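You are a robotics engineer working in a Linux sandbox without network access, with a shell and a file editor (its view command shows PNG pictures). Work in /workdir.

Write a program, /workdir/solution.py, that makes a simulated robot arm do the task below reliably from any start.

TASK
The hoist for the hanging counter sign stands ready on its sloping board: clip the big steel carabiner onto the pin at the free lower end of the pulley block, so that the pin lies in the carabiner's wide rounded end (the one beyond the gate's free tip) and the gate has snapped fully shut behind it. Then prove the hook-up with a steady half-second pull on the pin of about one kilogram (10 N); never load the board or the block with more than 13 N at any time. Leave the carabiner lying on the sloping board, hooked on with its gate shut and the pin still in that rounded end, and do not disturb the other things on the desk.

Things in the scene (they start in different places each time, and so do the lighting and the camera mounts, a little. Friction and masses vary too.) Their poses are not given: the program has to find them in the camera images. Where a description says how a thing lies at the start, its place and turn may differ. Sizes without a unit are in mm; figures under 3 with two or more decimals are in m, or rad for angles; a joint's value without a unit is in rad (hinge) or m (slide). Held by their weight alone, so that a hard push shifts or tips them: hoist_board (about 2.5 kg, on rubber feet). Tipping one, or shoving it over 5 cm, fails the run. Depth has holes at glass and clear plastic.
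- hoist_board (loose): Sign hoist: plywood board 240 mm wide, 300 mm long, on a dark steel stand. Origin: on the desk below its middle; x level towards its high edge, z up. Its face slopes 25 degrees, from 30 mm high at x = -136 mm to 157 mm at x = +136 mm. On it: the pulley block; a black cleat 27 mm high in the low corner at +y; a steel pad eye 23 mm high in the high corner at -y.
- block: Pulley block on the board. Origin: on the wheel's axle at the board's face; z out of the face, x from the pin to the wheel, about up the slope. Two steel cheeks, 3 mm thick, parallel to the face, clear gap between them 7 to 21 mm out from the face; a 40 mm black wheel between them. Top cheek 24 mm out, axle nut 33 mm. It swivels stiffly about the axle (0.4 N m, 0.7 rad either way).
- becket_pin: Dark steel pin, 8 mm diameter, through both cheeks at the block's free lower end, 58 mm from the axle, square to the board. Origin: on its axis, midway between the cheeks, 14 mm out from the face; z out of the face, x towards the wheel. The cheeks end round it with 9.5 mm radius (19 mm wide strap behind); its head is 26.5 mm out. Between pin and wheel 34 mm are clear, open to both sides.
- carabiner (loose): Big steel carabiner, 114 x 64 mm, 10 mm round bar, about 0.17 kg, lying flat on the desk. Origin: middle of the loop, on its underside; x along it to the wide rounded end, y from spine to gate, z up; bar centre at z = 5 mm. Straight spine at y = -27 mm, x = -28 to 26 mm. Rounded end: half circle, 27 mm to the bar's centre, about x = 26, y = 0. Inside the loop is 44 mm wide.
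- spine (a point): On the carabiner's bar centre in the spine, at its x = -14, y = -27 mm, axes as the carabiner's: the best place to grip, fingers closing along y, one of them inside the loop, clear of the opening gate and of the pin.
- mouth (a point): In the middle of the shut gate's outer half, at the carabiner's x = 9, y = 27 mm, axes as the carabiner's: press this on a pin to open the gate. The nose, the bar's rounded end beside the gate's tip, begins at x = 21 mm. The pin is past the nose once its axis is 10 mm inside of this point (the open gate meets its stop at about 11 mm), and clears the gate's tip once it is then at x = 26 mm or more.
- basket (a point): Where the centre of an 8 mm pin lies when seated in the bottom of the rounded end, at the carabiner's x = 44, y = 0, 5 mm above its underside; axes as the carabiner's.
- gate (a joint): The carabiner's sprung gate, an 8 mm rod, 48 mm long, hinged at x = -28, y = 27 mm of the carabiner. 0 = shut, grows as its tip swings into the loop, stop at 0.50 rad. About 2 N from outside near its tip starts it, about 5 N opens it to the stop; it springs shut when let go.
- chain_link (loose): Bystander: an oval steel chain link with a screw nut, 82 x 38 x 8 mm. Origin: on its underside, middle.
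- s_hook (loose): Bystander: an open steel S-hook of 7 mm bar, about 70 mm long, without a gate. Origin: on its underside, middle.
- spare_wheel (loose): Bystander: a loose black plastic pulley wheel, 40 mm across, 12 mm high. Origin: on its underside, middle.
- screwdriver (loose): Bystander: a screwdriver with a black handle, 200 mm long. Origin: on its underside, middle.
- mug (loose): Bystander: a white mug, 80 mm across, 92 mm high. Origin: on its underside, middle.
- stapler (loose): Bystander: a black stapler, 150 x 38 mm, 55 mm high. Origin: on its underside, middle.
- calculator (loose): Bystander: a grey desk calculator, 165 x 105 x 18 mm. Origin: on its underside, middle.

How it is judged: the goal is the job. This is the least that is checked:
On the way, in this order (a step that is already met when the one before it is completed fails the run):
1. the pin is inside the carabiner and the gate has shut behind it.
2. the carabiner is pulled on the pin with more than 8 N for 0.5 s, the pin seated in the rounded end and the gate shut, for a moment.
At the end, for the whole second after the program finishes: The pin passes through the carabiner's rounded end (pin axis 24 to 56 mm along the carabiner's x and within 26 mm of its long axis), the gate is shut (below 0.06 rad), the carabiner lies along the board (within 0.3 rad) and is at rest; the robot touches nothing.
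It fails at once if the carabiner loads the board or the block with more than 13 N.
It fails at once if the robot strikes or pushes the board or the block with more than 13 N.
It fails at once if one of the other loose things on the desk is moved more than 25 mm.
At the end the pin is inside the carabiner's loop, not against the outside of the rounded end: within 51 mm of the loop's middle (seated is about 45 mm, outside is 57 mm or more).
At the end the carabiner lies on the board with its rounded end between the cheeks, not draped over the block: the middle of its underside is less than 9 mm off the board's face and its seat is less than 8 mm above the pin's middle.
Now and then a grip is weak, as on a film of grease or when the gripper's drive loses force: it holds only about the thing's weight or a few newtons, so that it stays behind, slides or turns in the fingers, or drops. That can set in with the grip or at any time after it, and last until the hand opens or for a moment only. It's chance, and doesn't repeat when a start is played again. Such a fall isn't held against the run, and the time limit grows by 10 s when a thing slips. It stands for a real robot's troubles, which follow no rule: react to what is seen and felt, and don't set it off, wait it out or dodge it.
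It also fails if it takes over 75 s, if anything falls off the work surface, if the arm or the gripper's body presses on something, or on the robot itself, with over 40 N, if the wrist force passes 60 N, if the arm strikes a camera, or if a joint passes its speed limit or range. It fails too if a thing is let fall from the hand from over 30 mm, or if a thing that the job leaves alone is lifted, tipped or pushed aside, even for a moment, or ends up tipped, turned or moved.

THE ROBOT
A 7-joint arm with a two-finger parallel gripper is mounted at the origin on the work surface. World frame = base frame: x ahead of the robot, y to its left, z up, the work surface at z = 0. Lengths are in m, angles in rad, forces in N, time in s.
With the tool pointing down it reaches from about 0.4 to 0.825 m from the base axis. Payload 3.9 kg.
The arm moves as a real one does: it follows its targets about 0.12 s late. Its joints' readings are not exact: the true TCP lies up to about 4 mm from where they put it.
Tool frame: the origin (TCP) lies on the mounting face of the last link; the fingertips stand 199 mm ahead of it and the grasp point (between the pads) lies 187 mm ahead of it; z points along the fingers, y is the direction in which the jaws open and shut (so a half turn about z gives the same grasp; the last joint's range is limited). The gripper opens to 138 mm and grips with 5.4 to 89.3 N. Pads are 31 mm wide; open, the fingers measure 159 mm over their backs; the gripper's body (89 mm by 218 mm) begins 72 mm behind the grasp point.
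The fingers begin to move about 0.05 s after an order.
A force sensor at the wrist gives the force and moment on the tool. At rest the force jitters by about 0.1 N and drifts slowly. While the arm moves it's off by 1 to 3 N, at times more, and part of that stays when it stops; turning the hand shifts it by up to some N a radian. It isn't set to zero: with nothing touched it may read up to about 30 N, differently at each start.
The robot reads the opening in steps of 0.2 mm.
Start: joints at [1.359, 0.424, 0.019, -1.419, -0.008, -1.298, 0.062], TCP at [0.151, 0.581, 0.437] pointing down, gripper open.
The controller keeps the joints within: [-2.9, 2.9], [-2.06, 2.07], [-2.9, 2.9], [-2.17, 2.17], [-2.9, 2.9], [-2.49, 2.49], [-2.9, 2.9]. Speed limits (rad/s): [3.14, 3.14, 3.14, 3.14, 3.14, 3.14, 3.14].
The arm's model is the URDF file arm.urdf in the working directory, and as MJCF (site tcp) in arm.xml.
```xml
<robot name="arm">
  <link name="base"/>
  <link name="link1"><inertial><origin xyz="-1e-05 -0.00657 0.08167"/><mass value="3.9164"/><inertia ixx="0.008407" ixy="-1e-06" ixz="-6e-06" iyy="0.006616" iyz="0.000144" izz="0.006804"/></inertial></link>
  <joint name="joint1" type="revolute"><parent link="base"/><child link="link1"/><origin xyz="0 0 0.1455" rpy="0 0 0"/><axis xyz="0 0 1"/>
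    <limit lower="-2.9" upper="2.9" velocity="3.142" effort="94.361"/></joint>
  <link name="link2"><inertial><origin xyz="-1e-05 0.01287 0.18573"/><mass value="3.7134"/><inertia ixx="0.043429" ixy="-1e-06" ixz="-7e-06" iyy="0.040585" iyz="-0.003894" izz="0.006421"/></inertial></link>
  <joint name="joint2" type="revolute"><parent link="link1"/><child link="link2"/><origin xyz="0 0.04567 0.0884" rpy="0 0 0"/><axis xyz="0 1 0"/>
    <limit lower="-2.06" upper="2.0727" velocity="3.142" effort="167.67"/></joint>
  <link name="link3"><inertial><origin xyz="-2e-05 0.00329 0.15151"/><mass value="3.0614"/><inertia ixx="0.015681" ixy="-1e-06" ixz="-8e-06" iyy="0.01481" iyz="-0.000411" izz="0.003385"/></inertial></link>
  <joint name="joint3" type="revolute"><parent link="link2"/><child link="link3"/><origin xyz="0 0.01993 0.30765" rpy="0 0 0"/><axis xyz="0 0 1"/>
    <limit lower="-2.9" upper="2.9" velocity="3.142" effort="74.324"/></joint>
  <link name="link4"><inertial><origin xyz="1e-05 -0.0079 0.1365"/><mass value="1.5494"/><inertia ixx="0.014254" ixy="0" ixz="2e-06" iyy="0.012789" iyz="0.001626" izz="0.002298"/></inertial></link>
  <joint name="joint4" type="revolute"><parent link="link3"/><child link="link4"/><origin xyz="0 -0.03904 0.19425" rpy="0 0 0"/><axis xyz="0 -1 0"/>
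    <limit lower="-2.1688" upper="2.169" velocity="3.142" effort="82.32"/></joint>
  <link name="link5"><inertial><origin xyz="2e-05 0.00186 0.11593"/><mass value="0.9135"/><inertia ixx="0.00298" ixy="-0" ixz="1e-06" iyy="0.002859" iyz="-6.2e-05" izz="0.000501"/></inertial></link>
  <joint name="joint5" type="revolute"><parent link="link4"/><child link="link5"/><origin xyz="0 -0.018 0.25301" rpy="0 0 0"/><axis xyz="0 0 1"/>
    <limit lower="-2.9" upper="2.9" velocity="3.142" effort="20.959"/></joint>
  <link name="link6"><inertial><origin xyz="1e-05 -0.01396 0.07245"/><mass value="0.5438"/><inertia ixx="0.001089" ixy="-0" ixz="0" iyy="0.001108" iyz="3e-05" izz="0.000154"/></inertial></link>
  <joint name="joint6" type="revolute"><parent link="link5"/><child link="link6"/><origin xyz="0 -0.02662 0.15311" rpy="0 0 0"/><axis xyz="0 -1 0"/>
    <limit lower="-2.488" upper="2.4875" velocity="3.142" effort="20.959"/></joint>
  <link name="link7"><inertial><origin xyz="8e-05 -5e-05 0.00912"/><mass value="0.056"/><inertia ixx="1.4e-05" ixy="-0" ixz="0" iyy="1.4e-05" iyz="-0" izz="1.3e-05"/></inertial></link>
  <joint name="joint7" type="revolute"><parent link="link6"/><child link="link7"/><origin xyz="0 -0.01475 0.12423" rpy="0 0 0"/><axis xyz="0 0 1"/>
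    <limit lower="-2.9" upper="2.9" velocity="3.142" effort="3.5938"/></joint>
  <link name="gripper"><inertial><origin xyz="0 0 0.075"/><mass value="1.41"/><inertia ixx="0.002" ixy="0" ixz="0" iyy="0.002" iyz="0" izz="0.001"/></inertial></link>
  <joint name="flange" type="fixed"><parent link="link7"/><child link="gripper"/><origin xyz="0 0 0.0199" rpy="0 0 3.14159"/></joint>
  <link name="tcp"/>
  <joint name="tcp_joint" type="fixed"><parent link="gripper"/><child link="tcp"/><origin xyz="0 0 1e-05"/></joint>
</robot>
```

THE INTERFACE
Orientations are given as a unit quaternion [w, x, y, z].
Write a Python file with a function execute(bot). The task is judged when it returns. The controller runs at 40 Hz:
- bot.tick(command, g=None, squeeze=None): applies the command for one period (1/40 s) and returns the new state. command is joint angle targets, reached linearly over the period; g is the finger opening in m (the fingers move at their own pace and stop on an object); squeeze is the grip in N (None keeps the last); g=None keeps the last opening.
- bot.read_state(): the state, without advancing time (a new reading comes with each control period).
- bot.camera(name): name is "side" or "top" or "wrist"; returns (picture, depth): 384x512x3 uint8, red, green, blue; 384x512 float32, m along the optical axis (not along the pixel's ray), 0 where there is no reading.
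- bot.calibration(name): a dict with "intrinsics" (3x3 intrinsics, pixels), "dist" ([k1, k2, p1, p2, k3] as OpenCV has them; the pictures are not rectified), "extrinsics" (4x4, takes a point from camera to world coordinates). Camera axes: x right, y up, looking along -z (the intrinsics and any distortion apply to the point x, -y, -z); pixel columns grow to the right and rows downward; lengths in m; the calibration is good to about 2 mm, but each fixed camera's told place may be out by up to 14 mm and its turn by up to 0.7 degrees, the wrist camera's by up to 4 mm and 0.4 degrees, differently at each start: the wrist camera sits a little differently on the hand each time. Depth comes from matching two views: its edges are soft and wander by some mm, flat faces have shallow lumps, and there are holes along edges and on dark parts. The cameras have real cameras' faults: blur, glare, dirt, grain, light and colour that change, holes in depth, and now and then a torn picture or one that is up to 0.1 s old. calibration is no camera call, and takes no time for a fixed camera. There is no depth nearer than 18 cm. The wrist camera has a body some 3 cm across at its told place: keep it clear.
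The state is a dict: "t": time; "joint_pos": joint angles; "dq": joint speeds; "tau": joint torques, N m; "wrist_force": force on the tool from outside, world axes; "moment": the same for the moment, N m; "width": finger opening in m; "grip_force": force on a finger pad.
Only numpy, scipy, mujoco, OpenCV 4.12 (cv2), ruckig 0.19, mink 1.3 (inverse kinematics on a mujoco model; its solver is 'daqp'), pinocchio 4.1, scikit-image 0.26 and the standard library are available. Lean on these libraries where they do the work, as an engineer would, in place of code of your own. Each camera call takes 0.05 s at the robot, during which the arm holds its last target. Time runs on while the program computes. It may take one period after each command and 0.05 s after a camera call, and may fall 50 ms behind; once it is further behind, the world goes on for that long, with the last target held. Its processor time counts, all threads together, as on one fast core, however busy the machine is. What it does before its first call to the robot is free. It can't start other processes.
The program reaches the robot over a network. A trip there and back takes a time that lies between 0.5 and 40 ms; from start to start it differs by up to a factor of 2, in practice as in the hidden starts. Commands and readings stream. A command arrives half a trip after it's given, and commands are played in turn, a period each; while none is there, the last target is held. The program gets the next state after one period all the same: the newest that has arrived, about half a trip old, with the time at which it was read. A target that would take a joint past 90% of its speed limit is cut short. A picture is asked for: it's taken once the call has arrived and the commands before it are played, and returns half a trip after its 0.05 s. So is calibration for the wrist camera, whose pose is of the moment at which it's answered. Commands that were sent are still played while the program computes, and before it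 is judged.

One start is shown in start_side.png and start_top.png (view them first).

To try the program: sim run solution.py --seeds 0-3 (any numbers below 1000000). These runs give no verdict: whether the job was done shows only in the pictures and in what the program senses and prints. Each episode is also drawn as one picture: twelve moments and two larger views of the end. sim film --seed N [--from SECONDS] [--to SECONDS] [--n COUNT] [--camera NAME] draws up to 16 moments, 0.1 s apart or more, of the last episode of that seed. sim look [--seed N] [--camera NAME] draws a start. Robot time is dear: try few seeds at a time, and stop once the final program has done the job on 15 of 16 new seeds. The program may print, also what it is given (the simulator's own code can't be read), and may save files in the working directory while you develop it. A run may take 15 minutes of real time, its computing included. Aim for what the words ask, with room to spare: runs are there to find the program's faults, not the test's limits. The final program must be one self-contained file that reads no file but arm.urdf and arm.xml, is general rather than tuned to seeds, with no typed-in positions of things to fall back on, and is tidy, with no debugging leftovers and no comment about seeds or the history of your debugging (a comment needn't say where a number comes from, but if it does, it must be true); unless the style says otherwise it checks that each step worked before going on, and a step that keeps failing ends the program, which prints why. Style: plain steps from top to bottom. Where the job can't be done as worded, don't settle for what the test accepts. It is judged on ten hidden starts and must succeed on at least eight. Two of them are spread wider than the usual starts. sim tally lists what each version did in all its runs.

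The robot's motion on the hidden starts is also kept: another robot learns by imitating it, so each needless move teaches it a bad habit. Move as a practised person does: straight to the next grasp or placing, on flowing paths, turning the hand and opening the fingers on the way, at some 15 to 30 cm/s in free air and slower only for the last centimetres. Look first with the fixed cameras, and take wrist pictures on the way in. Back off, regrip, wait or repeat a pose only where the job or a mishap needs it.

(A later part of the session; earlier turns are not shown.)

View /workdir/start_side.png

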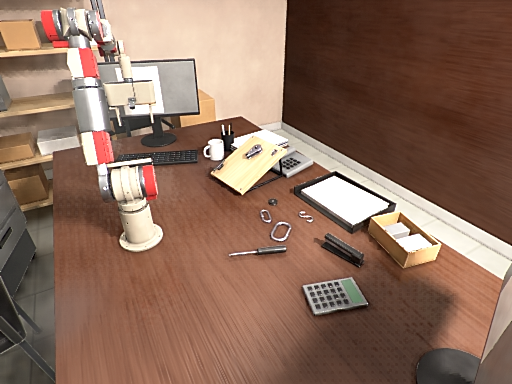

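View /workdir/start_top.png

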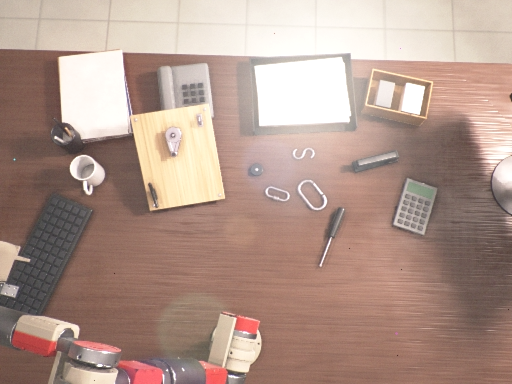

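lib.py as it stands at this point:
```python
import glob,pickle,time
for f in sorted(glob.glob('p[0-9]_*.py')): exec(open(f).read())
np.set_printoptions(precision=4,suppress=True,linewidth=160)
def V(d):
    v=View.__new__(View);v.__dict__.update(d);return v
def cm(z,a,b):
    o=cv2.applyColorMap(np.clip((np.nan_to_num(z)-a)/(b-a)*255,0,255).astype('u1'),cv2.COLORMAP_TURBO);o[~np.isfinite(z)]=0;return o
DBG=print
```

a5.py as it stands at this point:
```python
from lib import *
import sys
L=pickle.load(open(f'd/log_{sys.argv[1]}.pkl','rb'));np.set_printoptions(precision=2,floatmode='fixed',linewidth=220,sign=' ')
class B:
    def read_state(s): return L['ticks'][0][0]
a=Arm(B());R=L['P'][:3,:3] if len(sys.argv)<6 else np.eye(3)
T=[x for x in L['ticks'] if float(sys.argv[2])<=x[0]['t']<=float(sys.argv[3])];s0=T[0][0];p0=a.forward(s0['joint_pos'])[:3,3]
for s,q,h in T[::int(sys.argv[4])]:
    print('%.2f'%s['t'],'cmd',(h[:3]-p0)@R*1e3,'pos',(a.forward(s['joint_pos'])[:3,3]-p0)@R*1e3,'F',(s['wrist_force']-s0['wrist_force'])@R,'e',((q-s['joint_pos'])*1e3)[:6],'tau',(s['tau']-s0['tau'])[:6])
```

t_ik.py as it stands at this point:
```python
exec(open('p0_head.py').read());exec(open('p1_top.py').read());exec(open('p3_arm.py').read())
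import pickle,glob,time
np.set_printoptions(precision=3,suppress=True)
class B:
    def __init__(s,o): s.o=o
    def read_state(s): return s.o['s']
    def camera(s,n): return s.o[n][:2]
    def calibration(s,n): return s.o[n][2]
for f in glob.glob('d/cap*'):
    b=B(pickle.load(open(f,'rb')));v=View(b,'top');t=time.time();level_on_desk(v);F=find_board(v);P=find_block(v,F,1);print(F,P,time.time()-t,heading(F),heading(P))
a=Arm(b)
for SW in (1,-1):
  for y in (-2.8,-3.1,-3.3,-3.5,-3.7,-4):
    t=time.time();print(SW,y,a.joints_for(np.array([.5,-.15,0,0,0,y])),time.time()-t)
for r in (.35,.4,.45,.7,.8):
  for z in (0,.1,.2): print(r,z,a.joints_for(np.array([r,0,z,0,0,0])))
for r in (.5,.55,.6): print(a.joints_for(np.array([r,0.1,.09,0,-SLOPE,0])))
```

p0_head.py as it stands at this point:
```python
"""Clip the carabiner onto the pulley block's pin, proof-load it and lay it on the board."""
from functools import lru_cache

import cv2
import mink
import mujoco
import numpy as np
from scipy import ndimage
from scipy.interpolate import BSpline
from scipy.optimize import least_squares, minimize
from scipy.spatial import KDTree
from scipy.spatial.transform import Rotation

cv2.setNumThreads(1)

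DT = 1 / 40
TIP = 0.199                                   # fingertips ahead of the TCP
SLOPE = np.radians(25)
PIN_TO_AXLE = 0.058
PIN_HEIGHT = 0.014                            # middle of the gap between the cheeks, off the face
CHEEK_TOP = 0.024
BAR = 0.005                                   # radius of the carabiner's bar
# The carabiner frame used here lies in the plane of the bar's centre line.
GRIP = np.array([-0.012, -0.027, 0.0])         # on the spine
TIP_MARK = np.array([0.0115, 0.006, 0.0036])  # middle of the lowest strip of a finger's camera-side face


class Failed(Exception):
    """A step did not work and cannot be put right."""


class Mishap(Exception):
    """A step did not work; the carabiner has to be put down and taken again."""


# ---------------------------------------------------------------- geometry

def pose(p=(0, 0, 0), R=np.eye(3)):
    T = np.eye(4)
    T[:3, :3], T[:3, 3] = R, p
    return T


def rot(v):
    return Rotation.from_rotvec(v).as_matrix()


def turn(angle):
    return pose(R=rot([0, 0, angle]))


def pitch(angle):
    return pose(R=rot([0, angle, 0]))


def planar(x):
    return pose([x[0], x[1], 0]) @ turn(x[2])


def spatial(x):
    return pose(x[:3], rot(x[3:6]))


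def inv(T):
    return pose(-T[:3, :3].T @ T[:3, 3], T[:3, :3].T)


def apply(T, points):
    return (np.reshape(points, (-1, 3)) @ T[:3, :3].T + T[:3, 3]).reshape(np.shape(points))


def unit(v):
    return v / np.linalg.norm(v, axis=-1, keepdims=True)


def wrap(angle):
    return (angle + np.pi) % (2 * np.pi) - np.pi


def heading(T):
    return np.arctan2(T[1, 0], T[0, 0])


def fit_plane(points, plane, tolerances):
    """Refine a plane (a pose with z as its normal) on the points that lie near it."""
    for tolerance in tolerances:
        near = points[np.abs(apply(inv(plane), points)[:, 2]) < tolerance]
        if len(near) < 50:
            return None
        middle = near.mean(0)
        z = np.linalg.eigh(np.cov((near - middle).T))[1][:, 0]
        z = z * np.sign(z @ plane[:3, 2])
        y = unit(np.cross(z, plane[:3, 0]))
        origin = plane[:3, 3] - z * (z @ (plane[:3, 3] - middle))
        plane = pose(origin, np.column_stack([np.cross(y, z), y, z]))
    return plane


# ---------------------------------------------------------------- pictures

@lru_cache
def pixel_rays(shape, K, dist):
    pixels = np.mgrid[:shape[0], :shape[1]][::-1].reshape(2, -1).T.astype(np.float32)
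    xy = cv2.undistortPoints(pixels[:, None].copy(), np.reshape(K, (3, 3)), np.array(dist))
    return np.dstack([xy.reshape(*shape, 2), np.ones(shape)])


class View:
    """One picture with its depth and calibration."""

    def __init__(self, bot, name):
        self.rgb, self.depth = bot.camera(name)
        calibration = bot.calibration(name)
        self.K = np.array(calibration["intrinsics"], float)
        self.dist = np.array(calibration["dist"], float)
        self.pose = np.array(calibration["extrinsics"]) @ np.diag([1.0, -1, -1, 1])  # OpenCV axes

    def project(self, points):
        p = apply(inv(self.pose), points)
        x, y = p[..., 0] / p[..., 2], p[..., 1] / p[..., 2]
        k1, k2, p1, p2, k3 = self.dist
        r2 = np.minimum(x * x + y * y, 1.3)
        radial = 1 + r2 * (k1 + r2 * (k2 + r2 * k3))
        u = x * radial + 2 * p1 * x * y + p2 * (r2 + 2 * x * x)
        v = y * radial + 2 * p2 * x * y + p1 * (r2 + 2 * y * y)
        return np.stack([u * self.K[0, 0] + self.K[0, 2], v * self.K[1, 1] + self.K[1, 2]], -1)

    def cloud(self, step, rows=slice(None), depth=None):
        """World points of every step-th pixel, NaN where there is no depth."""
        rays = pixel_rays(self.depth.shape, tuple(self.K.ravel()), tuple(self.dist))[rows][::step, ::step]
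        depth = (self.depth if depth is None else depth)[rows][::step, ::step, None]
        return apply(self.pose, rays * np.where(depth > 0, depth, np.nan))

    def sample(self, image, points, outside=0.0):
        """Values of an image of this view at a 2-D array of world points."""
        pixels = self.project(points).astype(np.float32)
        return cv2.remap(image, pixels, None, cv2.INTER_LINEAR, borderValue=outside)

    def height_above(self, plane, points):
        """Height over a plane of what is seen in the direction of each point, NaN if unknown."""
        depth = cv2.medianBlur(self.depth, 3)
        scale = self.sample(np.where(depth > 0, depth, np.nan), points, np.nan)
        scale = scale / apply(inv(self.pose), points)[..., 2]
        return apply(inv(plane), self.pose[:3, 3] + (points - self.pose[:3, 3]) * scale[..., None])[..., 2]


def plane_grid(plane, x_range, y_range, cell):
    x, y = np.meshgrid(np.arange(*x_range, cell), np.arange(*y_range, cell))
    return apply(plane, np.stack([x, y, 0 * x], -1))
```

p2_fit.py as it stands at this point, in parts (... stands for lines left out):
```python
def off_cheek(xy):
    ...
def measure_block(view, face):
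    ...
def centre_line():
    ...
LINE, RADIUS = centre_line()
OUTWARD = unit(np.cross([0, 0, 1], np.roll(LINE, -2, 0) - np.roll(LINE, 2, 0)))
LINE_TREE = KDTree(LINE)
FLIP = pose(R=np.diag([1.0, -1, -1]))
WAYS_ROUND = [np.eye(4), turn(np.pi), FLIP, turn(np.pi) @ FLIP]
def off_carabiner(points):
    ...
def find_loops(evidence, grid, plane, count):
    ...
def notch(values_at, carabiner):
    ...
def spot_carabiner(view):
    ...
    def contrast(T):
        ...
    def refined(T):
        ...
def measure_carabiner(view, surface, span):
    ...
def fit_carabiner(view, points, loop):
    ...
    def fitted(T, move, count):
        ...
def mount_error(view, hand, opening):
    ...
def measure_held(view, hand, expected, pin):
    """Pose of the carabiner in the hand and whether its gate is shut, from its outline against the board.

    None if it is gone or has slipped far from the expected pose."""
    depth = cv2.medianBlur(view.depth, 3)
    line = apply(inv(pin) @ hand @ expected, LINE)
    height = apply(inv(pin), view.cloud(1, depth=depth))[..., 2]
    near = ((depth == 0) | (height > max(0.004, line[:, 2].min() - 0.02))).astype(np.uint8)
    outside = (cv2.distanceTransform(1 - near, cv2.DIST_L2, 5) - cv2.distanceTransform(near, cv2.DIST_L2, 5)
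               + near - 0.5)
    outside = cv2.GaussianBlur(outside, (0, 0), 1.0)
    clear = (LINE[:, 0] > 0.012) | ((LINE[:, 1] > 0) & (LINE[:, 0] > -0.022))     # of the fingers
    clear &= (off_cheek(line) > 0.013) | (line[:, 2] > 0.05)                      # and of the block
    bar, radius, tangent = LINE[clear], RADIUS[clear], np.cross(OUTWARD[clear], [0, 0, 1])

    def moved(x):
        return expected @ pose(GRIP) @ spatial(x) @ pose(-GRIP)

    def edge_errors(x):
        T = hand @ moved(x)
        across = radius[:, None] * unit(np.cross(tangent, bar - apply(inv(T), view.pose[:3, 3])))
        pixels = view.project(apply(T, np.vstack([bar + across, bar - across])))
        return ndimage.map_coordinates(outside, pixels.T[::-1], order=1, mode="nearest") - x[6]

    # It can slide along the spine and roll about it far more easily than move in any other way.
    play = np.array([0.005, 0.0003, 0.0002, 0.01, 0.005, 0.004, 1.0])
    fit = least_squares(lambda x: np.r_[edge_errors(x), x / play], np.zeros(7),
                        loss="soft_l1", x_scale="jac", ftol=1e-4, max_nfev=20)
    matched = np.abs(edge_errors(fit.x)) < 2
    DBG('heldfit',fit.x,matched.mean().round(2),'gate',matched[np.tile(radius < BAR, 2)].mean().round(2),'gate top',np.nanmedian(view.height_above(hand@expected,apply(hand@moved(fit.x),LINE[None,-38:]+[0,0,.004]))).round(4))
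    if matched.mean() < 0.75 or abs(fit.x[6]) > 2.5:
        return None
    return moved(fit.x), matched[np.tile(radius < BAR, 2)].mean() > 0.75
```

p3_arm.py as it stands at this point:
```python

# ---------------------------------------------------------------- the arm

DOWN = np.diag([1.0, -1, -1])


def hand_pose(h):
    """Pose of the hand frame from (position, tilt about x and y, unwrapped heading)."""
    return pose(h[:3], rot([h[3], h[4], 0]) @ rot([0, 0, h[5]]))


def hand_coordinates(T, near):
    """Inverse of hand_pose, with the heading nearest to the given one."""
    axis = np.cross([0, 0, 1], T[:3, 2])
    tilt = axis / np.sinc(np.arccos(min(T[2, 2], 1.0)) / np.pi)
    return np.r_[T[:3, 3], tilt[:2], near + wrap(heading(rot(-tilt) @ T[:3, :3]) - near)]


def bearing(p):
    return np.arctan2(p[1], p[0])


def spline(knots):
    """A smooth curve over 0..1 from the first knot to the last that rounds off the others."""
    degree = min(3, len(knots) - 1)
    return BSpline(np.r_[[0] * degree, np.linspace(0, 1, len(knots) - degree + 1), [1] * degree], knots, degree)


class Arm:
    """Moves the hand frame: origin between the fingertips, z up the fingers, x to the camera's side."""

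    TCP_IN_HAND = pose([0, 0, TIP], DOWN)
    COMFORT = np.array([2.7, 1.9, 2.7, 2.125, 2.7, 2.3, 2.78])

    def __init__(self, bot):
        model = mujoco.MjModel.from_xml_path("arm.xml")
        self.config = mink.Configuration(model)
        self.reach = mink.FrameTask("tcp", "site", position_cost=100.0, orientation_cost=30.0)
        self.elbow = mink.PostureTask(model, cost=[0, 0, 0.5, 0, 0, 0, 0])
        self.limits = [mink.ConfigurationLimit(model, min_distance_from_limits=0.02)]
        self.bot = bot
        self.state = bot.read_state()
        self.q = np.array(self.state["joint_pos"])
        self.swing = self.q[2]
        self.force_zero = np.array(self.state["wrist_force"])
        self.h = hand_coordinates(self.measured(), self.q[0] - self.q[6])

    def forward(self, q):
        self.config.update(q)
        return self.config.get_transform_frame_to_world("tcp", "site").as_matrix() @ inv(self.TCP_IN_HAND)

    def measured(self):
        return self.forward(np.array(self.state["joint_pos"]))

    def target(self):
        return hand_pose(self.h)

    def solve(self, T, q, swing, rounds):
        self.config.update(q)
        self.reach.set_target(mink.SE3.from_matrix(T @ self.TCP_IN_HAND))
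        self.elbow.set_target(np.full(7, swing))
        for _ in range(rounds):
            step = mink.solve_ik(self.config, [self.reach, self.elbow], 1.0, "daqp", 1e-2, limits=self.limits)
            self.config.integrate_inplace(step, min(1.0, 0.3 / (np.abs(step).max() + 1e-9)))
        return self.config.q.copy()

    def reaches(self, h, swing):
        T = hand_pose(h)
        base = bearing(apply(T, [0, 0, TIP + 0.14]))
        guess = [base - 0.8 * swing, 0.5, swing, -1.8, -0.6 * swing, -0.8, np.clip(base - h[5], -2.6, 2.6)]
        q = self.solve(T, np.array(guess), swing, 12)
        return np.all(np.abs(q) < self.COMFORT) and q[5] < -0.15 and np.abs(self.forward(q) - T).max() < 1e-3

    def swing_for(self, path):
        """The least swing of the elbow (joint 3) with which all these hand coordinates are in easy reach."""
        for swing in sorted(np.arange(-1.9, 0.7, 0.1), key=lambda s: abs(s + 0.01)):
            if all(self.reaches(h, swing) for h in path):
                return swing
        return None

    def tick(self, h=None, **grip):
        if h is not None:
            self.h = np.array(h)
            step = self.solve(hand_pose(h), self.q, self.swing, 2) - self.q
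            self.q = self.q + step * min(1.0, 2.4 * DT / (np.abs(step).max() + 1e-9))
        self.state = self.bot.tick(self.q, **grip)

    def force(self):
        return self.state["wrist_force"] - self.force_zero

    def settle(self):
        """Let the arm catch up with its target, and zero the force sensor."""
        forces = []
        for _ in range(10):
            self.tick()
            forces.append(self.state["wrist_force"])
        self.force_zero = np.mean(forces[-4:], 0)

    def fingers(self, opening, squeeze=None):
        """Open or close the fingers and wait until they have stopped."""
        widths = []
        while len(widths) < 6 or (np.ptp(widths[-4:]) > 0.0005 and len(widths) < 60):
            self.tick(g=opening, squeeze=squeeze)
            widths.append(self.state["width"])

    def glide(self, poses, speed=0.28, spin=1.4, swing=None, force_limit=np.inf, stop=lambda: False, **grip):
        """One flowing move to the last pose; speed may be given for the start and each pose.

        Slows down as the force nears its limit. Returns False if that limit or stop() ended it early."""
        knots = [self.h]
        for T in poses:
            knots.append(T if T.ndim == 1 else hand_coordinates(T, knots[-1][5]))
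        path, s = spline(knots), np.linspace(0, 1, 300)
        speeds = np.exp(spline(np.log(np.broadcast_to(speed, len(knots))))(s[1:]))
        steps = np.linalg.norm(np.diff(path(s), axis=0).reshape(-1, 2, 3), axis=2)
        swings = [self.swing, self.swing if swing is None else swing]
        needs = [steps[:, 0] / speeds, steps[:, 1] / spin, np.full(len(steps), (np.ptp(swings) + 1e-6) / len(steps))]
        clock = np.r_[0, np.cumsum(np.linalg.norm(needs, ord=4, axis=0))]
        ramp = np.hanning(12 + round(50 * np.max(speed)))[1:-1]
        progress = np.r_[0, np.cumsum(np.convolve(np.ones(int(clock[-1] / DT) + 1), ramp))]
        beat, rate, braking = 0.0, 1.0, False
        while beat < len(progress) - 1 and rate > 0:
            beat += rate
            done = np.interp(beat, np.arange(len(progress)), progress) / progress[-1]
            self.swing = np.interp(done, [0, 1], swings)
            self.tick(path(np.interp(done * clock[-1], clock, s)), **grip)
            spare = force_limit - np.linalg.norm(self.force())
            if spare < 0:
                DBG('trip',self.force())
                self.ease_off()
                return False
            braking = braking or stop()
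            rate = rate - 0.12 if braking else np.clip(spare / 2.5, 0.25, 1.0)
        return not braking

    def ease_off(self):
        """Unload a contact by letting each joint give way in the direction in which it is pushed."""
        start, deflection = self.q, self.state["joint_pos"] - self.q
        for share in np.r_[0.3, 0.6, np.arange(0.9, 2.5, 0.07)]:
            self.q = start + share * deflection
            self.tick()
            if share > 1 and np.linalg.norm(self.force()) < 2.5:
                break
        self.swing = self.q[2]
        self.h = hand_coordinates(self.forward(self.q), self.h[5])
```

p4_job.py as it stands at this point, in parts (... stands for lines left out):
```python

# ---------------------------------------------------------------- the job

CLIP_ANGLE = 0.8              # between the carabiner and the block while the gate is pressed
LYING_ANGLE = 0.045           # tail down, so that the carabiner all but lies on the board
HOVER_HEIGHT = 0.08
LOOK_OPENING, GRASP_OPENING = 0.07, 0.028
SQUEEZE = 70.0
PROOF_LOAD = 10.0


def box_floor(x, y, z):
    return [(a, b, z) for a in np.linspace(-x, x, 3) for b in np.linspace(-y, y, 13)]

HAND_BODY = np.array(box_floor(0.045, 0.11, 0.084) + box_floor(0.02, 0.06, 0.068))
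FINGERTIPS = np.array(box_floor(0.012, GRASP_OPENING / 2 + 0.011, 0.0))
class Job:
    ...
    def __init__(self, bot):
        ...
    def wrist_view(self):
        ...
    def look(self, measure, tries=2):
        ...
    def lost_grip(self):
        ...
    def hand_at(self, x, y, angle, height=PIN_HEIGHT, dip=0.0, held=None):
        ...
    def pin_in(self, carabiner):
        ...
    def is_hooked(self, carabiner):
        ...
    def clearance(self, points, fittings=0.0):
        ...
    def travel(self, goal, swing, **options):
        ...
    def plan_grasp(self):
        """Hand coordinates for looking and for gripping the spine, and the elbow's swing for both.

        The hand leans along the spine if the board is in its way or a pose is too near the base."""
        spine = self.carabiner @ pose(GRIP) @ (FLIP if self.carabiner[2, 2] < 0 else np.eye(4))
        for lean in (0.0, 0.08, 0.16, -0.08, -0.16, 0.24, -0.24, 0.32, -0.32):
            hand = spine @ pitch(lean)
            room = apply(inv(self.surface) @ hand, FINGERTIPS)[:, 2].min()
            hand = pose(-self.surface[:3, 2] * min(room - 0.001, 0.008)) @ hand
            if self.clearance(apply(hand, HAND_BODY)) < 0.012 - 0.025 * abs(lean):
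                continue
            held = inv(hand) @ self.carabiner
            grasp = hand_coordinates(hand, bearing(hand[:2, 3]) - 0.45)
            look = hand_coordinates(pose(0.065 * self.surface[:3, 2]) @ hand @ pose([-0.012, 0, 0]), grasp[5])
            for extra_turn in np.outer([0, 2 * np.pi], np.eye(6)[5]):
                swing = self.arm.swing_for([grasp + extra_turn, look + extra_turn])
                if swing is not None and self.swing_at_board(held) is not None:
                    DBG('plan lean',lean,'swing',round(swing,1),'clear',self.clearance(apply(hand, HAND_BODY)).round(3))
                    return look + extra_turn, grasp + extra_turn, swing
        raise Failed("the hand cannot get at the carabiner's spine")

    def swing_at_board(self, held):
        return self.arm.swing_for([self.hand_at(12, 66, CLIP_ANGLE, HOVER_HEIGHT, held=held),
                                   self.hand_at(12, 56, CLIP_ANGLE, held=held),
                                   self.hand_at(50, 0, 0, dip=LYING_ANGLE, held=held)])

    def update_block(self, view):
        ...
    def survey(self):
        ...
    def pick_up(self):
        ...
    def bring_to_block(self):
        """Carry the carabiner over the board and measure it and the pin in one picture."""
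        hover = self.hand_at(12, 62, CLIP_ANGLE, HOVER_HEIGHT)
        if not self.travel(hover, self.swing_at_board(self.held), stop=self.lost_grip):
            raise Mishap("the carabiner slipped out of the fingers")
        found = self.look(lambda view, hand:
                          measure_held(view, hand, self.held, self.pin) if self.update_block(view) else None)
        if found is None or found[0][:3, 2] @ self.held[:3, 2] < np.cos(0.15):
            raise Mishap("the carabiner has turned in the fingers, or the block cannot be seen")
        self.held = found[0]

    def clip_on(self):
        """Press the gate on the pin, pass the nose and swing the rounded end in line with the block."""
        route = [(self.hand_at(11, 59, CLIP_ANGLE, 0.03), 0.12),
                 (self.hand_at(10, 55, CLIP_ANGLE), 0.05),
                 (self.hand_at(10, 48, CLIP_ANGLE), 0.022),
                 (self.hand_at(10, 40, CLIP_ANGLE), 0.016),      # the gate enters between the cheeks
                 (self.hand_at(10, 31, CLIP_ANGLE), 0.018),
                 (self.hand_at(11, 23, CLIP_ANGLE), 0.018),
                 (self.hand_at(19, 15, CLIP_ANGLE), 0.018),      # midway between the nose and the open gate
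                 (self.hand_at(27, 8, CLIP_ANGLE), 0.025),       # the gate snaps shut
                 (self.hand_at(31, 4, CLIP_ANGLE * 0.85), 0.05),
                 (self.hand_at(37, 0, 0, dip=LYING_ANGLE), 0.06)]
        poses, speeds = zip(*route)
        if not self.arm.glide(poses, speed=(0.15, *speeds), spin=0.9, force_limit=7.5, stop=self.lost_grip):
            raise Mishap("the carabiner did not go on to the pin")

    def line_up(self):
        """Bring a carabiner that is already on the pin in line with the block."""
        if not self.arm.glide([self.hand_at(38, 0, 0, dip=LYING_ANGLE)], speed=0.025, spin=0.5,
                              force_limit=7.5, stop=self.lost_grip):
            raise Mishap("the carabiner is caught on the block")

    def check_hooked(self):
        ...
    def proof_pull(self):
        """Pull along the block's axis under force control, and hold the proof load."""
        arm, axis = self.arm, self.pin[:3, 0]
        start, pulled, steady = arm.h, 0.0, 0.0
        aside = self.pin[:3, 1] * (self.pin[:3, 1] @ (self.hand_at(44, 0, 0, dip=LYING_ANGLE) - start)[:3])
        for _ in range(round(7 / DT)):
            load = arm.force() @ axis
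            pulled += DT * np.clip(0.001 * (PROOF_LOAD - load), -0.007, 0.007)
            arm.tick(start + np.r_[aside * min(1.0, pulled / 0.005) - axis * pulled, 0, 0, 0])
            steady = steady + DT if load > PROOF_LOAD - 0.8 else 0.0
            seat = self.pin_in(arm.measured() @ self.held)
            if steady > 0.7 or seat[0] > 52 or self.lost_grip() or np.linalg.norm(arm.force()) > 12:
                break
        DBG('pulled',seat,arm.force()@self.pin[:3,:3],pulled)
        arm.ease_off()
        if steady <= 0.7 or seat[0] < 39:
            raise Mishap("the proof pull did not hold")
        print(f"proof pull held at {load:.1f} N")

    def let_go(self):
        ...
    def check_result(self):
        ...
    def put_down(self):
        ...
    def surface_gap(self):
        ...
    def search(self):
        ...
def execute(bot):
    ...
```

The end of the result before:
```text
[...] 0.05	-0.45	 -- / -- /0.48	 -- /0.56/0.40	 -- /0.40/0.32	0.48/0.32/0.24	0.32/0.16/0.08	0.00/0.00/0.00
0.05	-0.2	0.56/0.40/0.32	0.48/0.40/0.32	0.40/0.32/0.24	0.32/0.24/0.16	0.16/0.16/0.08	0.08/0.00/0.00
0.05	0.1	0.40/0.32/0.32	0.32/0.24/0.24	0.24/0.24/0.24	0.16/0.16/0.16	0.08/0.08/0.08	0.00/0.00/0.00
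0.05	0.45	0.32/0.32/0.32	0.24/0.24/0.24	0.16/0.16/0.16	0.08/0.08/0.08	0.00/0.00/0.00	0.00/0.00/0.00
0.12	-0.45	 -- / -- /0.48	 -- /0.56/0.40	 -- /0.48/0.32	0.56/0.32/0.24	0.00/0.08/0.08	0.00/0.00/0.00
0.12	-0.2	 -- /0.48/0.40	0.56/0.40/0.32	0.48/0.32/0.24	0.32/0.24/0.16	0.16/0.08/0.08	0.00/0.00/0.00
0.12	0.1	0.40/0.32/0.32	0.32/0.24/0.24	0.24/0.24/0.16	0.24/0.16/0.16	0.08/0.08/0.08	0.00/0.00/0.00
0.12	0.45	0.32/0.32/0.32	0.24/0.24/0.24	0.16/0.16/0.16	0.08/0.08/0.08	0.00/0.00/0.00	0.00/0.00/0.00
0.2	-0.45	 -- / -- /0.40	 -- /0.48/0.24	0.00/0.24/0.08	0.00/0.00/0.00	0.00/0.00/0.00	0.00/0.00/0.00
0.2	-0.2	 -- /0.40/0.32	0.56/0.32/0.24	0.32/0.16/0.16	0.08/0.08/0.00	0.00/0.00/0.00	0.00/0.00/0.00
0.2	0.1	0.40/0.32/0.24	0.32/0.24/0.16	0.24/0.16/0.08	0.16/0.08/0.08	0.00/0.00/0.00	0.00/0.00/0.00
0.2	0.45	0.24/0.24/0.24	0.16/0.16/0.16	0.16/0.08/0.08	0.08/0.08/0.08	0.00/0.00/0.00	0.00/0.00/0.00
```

```bash
cd /workdir; python - <<'E'
def sub(f,*pairs):
    s=open(f).read()
    for a,b in pairs:
        assert a in s,a
        s=s.replace(a,b)
    open(f,'w').write(s)
open('ed.py','w').write('''def sub(f,*pairs):
    s=open(f).read()
    for a,b in pairs:
        if isinstance(a,tuple):
            i=s.index(a[0]);j=s.index(a[1],i) if a[1] else len(s);s=s[:i]+b+s[j:]
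        else:
            assert a in s,a
            s=s.replace(a,b)
    open(f,'w').write(s)
''')
from ed import sub
sub('p0_head.py',("0.006, 0.0036]","0.006, 0.003]"))
sub('p2_fit.py',
("    bar, radius, tangent =",'''    eye = apply(inv(pin), view.pose[:3, 3])
    behind = apply(inv(view.pose) @ pin, line)[:, 2] * eye[2] / (eye[2] - line[:, 2])
    clear &= behind > 0.184                                                       # and with depth behind it
    bar, radius, tangent ='''),
(("    # It can slide along","    matched ="),'''    def fitted(start, more=lambda x: []):
        play = [0.005, 0.0003, 0.0002, 0.01, 0.005, 0.004, 1.0]    # it mostly slides along the spine or rolls
        return least_squares(lambda x: np.r_[edge_errors(x), x / play, more(x)], start,
                             loss="soft_l1", x_scale="jac", ftol=1e-3, max_nfev=20)

    fit = fitted(np.zeros(7))
    gate_top = LINE[-38:] + [0, 0, 0.004]
    heights = view.height_above(hand @ expected, apply(hand @ moved(fit.x), gate_top[None]))[0]
    seen = np.isfinite(heights)
    if seen.sum() > 5:                            # depth on the gate fixes the roll better than the outline
        fit = fitted(fit.x, lambda x: (apply(inv(expected) @ moved(x), gate_top)[:, 2] - heights)[seen] / 0.0003)
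'''),
("np.nanmedian(view.height_above(hand@expected,apply(hand@moved(fit.x),LINE[None,-38:]+[0,0,.004]))).round(4)","np.nanmedian(heights).round(4),seen.sum(),len(bar)"))
sub('p3_arm.py',
("np.arange(0.9, 2.5, 0.07)","np.arange(0.9, 2.2, 0.07)"),
('''< 2.5:
                break
''','''< 2.5:
                break
        for self.q in np.linspace(self.q, self.state["joint_pos"], 4)[1:]:
            self.tick()
'''))
sub('p4_job.py',("CLIP_ANGLE = 0.8 ","CLIP_ANGLE = 0.45"),
("(0.0, 0.08, 0.16, -0.08, -0.16, 0.24, -0.24, 0.32, -0.32)","(0.0, 0.07, 0.14, 0.21, -0.07, -0.14, 0.28, -0.21, 0.35, 0.42)"),
("room - 0.001,","room - 0.0006,"),
("hand_at(12, 66,","hand_at(10, 76,"),("hand_at(12, 62,","hand_at(8, 72,"),
("hand_at(11, 59,","hand_at(10, 61,"),
("hand_at(37, 0, 0, dip=LYING_ANGLE), 0.06","hand_at(39, 0, 0, PULL_HEIGHT, LYING_ANGLE), 0.05"),
("hand_at(38, 0, 0, dip=LYING_ANGLE)","hand_at(39, 0, 0, PULL_HEIGHT, LYING_ANGLE)"),
("CLIP_ANGLE * 0.85), 0.05)","CLIP_ANGLE * 0.85), 0.035)"),
("HOVER_HEIGHT = 0.08\n","HOVER_HEIGHT = 0.08\nPULL_HEIGHT = PIN_HEIGHT - 0.0007\n"),
(('''        arm, axis = self.arm''',"            steady = steady"),'''        arm, axes = self.arm, self.pin[:3, :3]
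        aside = self.hand_at(44, 0, 0, PULL_HEIGHT, LYING_ANGLE)[:3] - arm.h[:3]
        aside = aside @ axes * [0, 1, 1]          # what the last picture showed to be out of line
        steady = 0.0
        for tick in range(round(7 / DT)):
            force = arm.force() @ axes
            load = force[0]
            velocity = [0, 0.001, 0.0007] * (force - np.clip(force, -0.7, 0.7))    # give way across the pull
            velocity[0] = max(0.0012 * (load - PROOF_LOAD - 0.4), -0.007)
            arm.tick(arm.h + np.r_[axes @ (velocity * DT + aside * (tick < 16) / 16), 0, 0, 0])
'''),("PROOF_LOAD - 0.8","PROOF_LOAD - 0.7"),(",pulled)",")"))
sub('p3_arm.py',("np.arange(-1.9, 0.7, 0.1)","np.arange(-1.5, 0.7, 0.1)"))
E
cat p[0-4]_*.py dbg.py touch.py > run.py; sim run run.py --seeds 3-5;  sim run run.py --seeds 12
```

```text
seed 3: ran (31.66 s, 3.44 s of it while the program computed)
  peaks (forces smoothed over 0.04 s; joint_speed as a share of its limit): {'wrist_N': 24.04, 'joint_speed': 0.62}
  printed:
    0.00 plan lean 0.28 swing -0.1 clear 0.125
    0.00 travel 0.0 [ 0.3428 -0.2594  0.0722  0.1757 -0.218  -2.4635] -0.09999999999999876
    5.07 tips [[2.4, -0.8, -1.0], [1.5, -1.4, -0.5]]
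    5.07 free 1.0 seen 1.0 tilt 0.026 0.0049
    5.07 ways [ 9.45 10.59  9.88  9.57]
    5.07 plan lean 0.28 swing -0.2 clear 0.124
    7.04 down [ 0.0002 -0.0014 -0.0002] [0.0817 0.0652 0.3898]
    8.12 TOUCH gap mm 3.61
    mishap: the fingers did not close on the spine
    11.59 free 0.99 seen 0.9 tilt 0.03 0.0048
    11.59 ways [ 9.29 10.31  9.73  9.34]
    11.59 found [ 0.3441 -0.2795  0.007 ] [ 0.0001 -0.005   1.    ] -2.479144592337448 [-340.0892 -230.7477  106.8281]
    11.59 plan lean 0.28 swing -0.2 clear 0.124
    12.31 free 0.99 seen 0.91 tilt 0.025 0.0047
    12.31 ways [ 9.38 10.27  9.81  9.42]
    12.31 plan lean 0.28 swing -0.2 clear 0.124
    14.35 down [0.     0.     0.0002] [ 0.1766 -0.104   0.0155]
    15.55 TOUCH gap mm 3.98
    mishap: the fingers did not close on the spine
    19.18 free 0.85 seen 1.0 tilt 0.096 0.0087
    19.18 ways [8.91 9.02 8.76 8.75]
    19.18 found [ 0.3324 -0.2654  0.0109] [-0.0956 -0.0101  0.9954] -2.3067681559788578 [-378.2256 -145.2282   87.3712]
    19.18 plan lean 0.28 swing -0.5 clear 0.121
    19.97 free 0.85 seen 0.97 tilt 0.098 0.0089
    19.97 ways [8.79 9.02 8.68 8.62]
    19.97 plan lean 0.28 swing -0.3 clear 0.128
    22.02 down [-0.0001 -0.0001  0.0001] [ 0.0457  0.0047 -0.2974]
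    23.18 TOUCH gap mm 3.76
    mishap: the fingers did not close on the spine
    26.77 free 0.99 seen 0.92 tilt 0.022 0.0048
    26.77 ways [ 9.44 10.27  9.84  9.46]
    26.77 found [ 0.3293 -0.2618  0.0075] [-0.0008 -0.0061  1.    ] -2.2963268052378396 [-373.1127 -142.2309  105.9183]
    26.77 plan lean 0.28 swing -0.3 clear 0.118
    27.53 free 0.97 seen 0.92 tilt 0.028 0.0048
    27.53 ways [ 9.33 10.22  9.76  9.35]
    27.53 plan lean 0.28 swing -0.3 clear 0.118
    28.66 trip [ 5.4457  2.5937 -0.9305]
    28.86 down [-0.0109  0.0035  0.0303] [-0.3463 -0.2606  0.6188]
    mishap: the fingers met something on the way down
    30.16 free 0.99 seen 1.0 tilt 0.023 0.005
    30.16 ways [ 9.59 10.45  9.95  9.63]
    30.16 found [ 0.3292 -0.2615  0.0072] [ 0.0001 -0.0054  1.    ] -2.293689490384262 [-373.2084 -141.0555  106.5881]
    gave up: too many mishaps
    tag 154056
seed 4: ran (23.38 s, 0.53 s of it while the program computed)
  peaks (forces smoothed over 0.04 s; joint_speed as a share of its limit): {'wrist_N': 9.99, 'joint_speed': 0.39}
  printed:
    0.00 plan lean 0.14 swing -0.1 clear 0.011
    0.00 travel 0.02 [ 0.4611 -0.124   0.0689  0.0231 -0.1381 -2.976 ] -0.09999999999999876
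    4.89 tips [[3.3, 0.3, -3.7], [3.2, 1.5, -3.7]]
    4.89 free 1.0 seen 1.0 tilt 0.021 0.005
    4.89 ways [ 9.67 10.67 10.02  9.68]
    4.89 plan lean 0.14 swing 0.0 clear 0.011
    6.58 down [-0.      0.      0.0002] [-0.5348 -0.1919 -0.7601]
    7.33 TOUCH gap mm 1.81
    9.21 gripped [ 0.0007 -0.0005  0.0023] -0.004 0.0081 [-0.4717  0.1753  3.4034]
    9.21 travel 0.0 [ 0.4397  0.0315  0.145   0.0044 -0.3058 -0.5162] -0.7999999999999994
    12.06 pin moved [-0.0061 -0.0063  0.0035] 0.09 at [0.5274 0.0965 0.0985]
    12.06 heldfit [-0.001  -0.0022  0.     -0.0288 -0.0093  0.0024 -0.2681] 1.0 gate 1.0 gate top 0.0026 38 137
    16.65 heldfit [-0.001   0.0005  0.      0.0047  0.0034 -0.0003 -0.3997] 1.0 gate 1.0 gate top 0.0043 38 80
    16.65 hooked [39.8026 -1.5463  0.4378]
    19.84 pulled [44.8757  0.7867  0.7026] [ 9.7674  1.5678 -1.7076]
    proof pull held at 9.7 N
    21.94 free 0.94 seen 0.87 tilt 0.067 0.0085
    21.94 ways [9.98 9.01 9.02 9.26]
    21.94 result [43.9843  1.4877  2.804 ]
    done: the carabiner lies hooked on the pin
    tag 126211
seed 5: ran (24.47 s, 0.54 s of it while the program computed)
  peaks (forces smoothed over 0.04 s; joint_speed as a share of its limit): {'wrist_N': 11.12, 'joint_speed': 0.48}
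  printed:
    0.00 plan lean 0.0 swing 0.0 clear 0.251
    0.00 travel 0.0 [ 0.5324 -0.2503  0.0656  0.      0.     -2.5985] 1.3322676295501878e-15
    5.03 tips [[2.3, 0.5, -0.0], [1.3, -3.3, 0.9]]
    5.03 free 0.85 seen 1.0 tilt 0.105 0.0093
    5.03 ways [8.92 9.22 9.15 8.96]
    5.03 plan lean 0.0 swing 0.0 clear 0.254
    6.69 trip [-1.5049 -0.0195  7.1459]
    7.29 down [0.0008 0.0008 0.0015] [-1.2187 -0.676   7.0141]
    7.92 TOUCH gap mm 0.05
    9.79 gripped [ 0.0001 -0.0027  0.0037] 0.017 0.008586 [ 1.5377 -0.6632 -4.8435]
    9.79 travel 0.0 [ 0.4262  0.1448  0.1556 -0.0853 -0.4177 -0.3426] -1.1999999999999997
    12.94 pin moved [-0.0022 -0.0036 -0.0005] 0.002 at [0.5049 0.2213 0.0988]
    12.94 heldfit [-0.0037 -0.0003 -0.0033 -0.0788 -0.0921 -0.0094 -0.1418] 1.0 gate 1.0 gate top -0.0027 38 137
    17.52 heldfit [-0.0015 -0.0008 -0.0001 -0.0037  0.0005 -0.0018 -0.4129] 1.0 gate 1.0 gate top 0.0036 38 79
    17.52 hooked [39.0847 -1.8096  0.052 ]
    21.01 pulled [46.0456  0.6047  0.6029] [ 9.6081  2.449  -0.5485]
    proof pull held at 9.7 N
    23.03 free 0.96 seen 0.85 tilt 0.068 0.0085
    23.03 ways [10.15  9.13  9.19  9.49]
    23.03 result [43.6301  4.2749  2.8778]
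    done: the carabiner lies hooked on the pin
    tag 137622
seed 3 drawn, picture: /workdir/pics/film_11_3.png
seed 4 drawn, picture: /workdir/pics/film_11_4.png
seed 5 drawn, picture: /workdir/pics/film_11_5.png
3 run
seed 12: ran (23.33 s, 0.43 s of it while the program computed)
  peaks (forces smoothed over 0.04 s; joint_speed as a share of its limit): {'wrist_N': 9.7, 'joint_speed': 0.48}
  printed:
    0.00 plan lean 0.0 swing 0.0 clear 0.019
    0.00 travel 0.06 [ 0.4767  0.0085  0.0656  0.      0.     -2.228 ] 1.3322676295501878e-15
    4.44 tips [[2.5, -0.8, -0.8], [1.7, -1.2, -0.7]]
    4.44 free 0.99 seen 1.0 tilt 0.025 0.0051
    4.44 ways [ 9.4  10.6   9.95  9.48]
    4.44 plan lean 0.0 swing 0.0 clear 0.019
    6.17 down [0.0002 0.0001 0.0002] [-0.0402 -0.1573  0.3562]
    7.14 TOUCH gap mm 2.95
    9.04 gripped [ 0.0002 -0.0005  0.004 ] 0.002 0.008586 [-0.2408  0.0088  2.43  ]
    9.04 travel 0.0 [ 0.466   0.1011  0.1413 -0.0414 -0.4324 -0.5367] -0.9999999999999996
    11.52 pin moved [-0.0026 -0.0034  0.0048] -0.009 at [0.5556 0.1703 0.1011]
    11.52 heldfit [-0.0007  0.0004  0.0001  0.0021 -0.002   0.0021 -0.2696] 1.0 gate 1.0 gate top 0.0042 34 137
    16.03 heldfit [-0.0008 -0.0005  0.      0.0091  0.0033 -0.0019 -0.574 ] 1.0 gate 1.0 gate top 0.0045 35 79
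    16.03 hooked [39.1557 -1.5273  1.0562]
    20.00 pulled [46.1725  1.6284 -1.1202] [ 9.7513  1.0151 -1.5799]
    proof pull held at 9.7 N
    21.90 free 0.99 seen 0.87 tilt 0.066 0.0084
    21.90 ways [10.78  9.22  9.23  9.69]
    21.90 result [44.0682  6.0259  3.0847]
    done: the carabiner lies hooked on the pin
    tag 143041
seed 12 drawn, picture: /workdir/pics/film_12_12.png
1 run
```

```bash
cd /workdir; cat > a10.py <<'E'
from lib import *
import sys
R=[]
for tag in sys.argv[1:]:
    L=pickle.load(open(f'd/log_{tag}.pkl','rb'));P=L['P'];r=[]
    for i in (-2,-1):
        v=V(L['views'][i]);e=None
        for t,m in L['marks']:
            if m[0]=='tips': e=np.mean(m[1],0)/1e3
        v.pose=pose(-v.hand[:3,:3]@L.get('mount',e))@v.pose
        for z in (.0265,.013):
            im=v.sample(v.rgb,plane_grid(P@pose([0,0,z])@turn(-np.pi/2)@FLIP,(-.04,.03999),(-.025,.02999),.00025))[...,::-1].copy()
            if z>.02: cv2.circle(im,(160,100),26,(0,0,255))
            else: im[:,[32,72,248,288]]=(0,0,255)
            r.append(im)
    R.append(np.hstack(r))
cv2.imwrite('d/m.png',np.vstack(R))
E
python a10.py 126211 137622 143041 141957; python a5.py 143041 19.8 21 2 | cut -c1-100
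```

View /workdir/d/m.png

```text
19.80 cmd [-10.19   3.25  -1.36] pos [ 0.00  0.00  0.00] F [ 0.00  0.00  0.00] e [  8.43   4.64   1.
19.85 cmd [-10.24   3.27  -1.39] pos [ 0.00  0.03 -0.00] F [ 0.10  0.09  0.03] e [  8.44   4.76   1.
19.90 cmd [-10.28   3.29  -1.42] pos [-0.02  0.05 -0.01] F [ 0.04  0.05  0.06] e [  8.46   4.87   1.
19.95 cmd [-10.33   3.31  -1.46] pos [-0.03  0.07 -0.02] F [ 0.13  0.01  0.06] e [  8.48   4.97   1.
20.00 cmd [-10.37   3.32  -1.49] pos [-0.03  0.09 -0.02] F [ 0.11 -0.01  0.10] e [  8.48   5.08   1.
20.05 cmd [-10.37   3.32  -1.49] pos [-0.03  0.09 -0.02] F [ 0.05  0.03  0.28] e [ 3.40  2.04  0.51 
20.10 cmd [-10.37   3.32  -1.49] pos [ 0.08  0.01 -0.07] F [-1.84  0.53  0.57] e [ 0.21  0.14 -0.20 
20.15 cmd [-10.37   3.32  -1.49] pos [ 0.33 -0.47 -0.25] F [-3.66  1.30  1.16] e [ 0.15 -0.66 -0.75 
20.20 cmd [-10.37   3.32  -1.49] pos [ 0.34 -1.16 -0.28] F [-3.50  1.32  1.67] e [ 0.55 -0.96 -0.87 
20.25 cmd [-10.37   3.32  -1.49] pos [ 0.51 -2.03 -0.27] F [-5.02 -0.07  1.92] e [ 0.64 -1.03 -1.08 
20.30 cmd [-10.37   3.32  -1.49] pos [ 0.74 -2.72 -0.30] F [-7.30 -0.01  1.99] e [ 0.77 -1.30 -1.40 
20.35 cmd [-10.37   3.32  -1.49] pos [ 1.02 -3.27 -0.28] F [-8.67 -0.33  2.19] e [ 0.77 -0.75 -1.04 
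20.40 cmd [-10.37   3.32  -1.49] pos [ 1.28 -3.69 -0.24] F [-9.06 -0.89  1.76] e [ 0.97  0.59 -0.02 
20.45 cmd [ 0.86 -3.03 -0.30] pos [ 1.32 -3.82 -0.28] F [-9.08 -0.80  1.85] e [ 1.29  0.56 -0.07  0.
20.50 cmd [ 0.86 -3.03 -0.30] pos [ 1.45 -3.84 -0.21] F [-8.65 -1.02  3.01] e [ 1.18  0.65  0.09  0.
20.55 cmd [ 0.86 -3.03 -0.30] pos [ 1.54 -3.84 -0.21] F [-8.79 -0.92  3.11] e [ 1.27  0.66  0.09  0.
20.60 cmd [ 0.86 -3.03 -0.30] pos [ 1.31 -3.84 -0.25] F [-9.60 -0.84  2.94] e [ 1.21  0.63  0.02  0.
20.65 cmd [ 0.86 -3.03 -0.30] pos [ 1.57 -3.81 -0.21] F [-8.63 -0.92  3.11] e [ 1.25  0.65  0.09  0.
20.70 cmd [ 0.86 -3.03 -0.30] pos [ 1.38 -3.86 -0.23] F [-9.49 -1.39  3.14] e [ 1.21  0.66  0.06  0.
20.75 cmd [ 0.86 -3.03 -0.30] pos [ 1.48 -3.84 -0.23] F [-9.04 -1.23  3.14] e [ 1.24  0.62  0.07  0.
20.80 cmd [ 0.86 -3.03 -0.24] pos [ 1.46 -3.84 -0.21] F [-9.03 -1.15  3.07] e [ 1.36  0.51  0.06  0.
20.85 cmd [ 0.83 -3.03  0.18] pos [ 1.40 -3.85 -0.24] F [-9.41 -1.02  2.90] e [ 2.34 -0.76 -0.03  0.
20.90 cmd [ 0.75 -3.02  1.45] pos [ 1.51 -3.82 -0.19] F [-8.95 -1.11  3.10] e [  5.10  -4.23  -0.10 
20.95 cmd [ 0.59 -3.01  3.99] pos [ 1.28 -3.76 -0.06] F [-9.21 -1.05  2.50] e [ 10.11 -11.24  -0.43 
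21.00 cmd [ 0.33 -2.99  8.05] pos [ 1.30 -3.34  1.02] F [-8.88 -0.80  2.55] e [ 16.65 -20.20  -0.74
```

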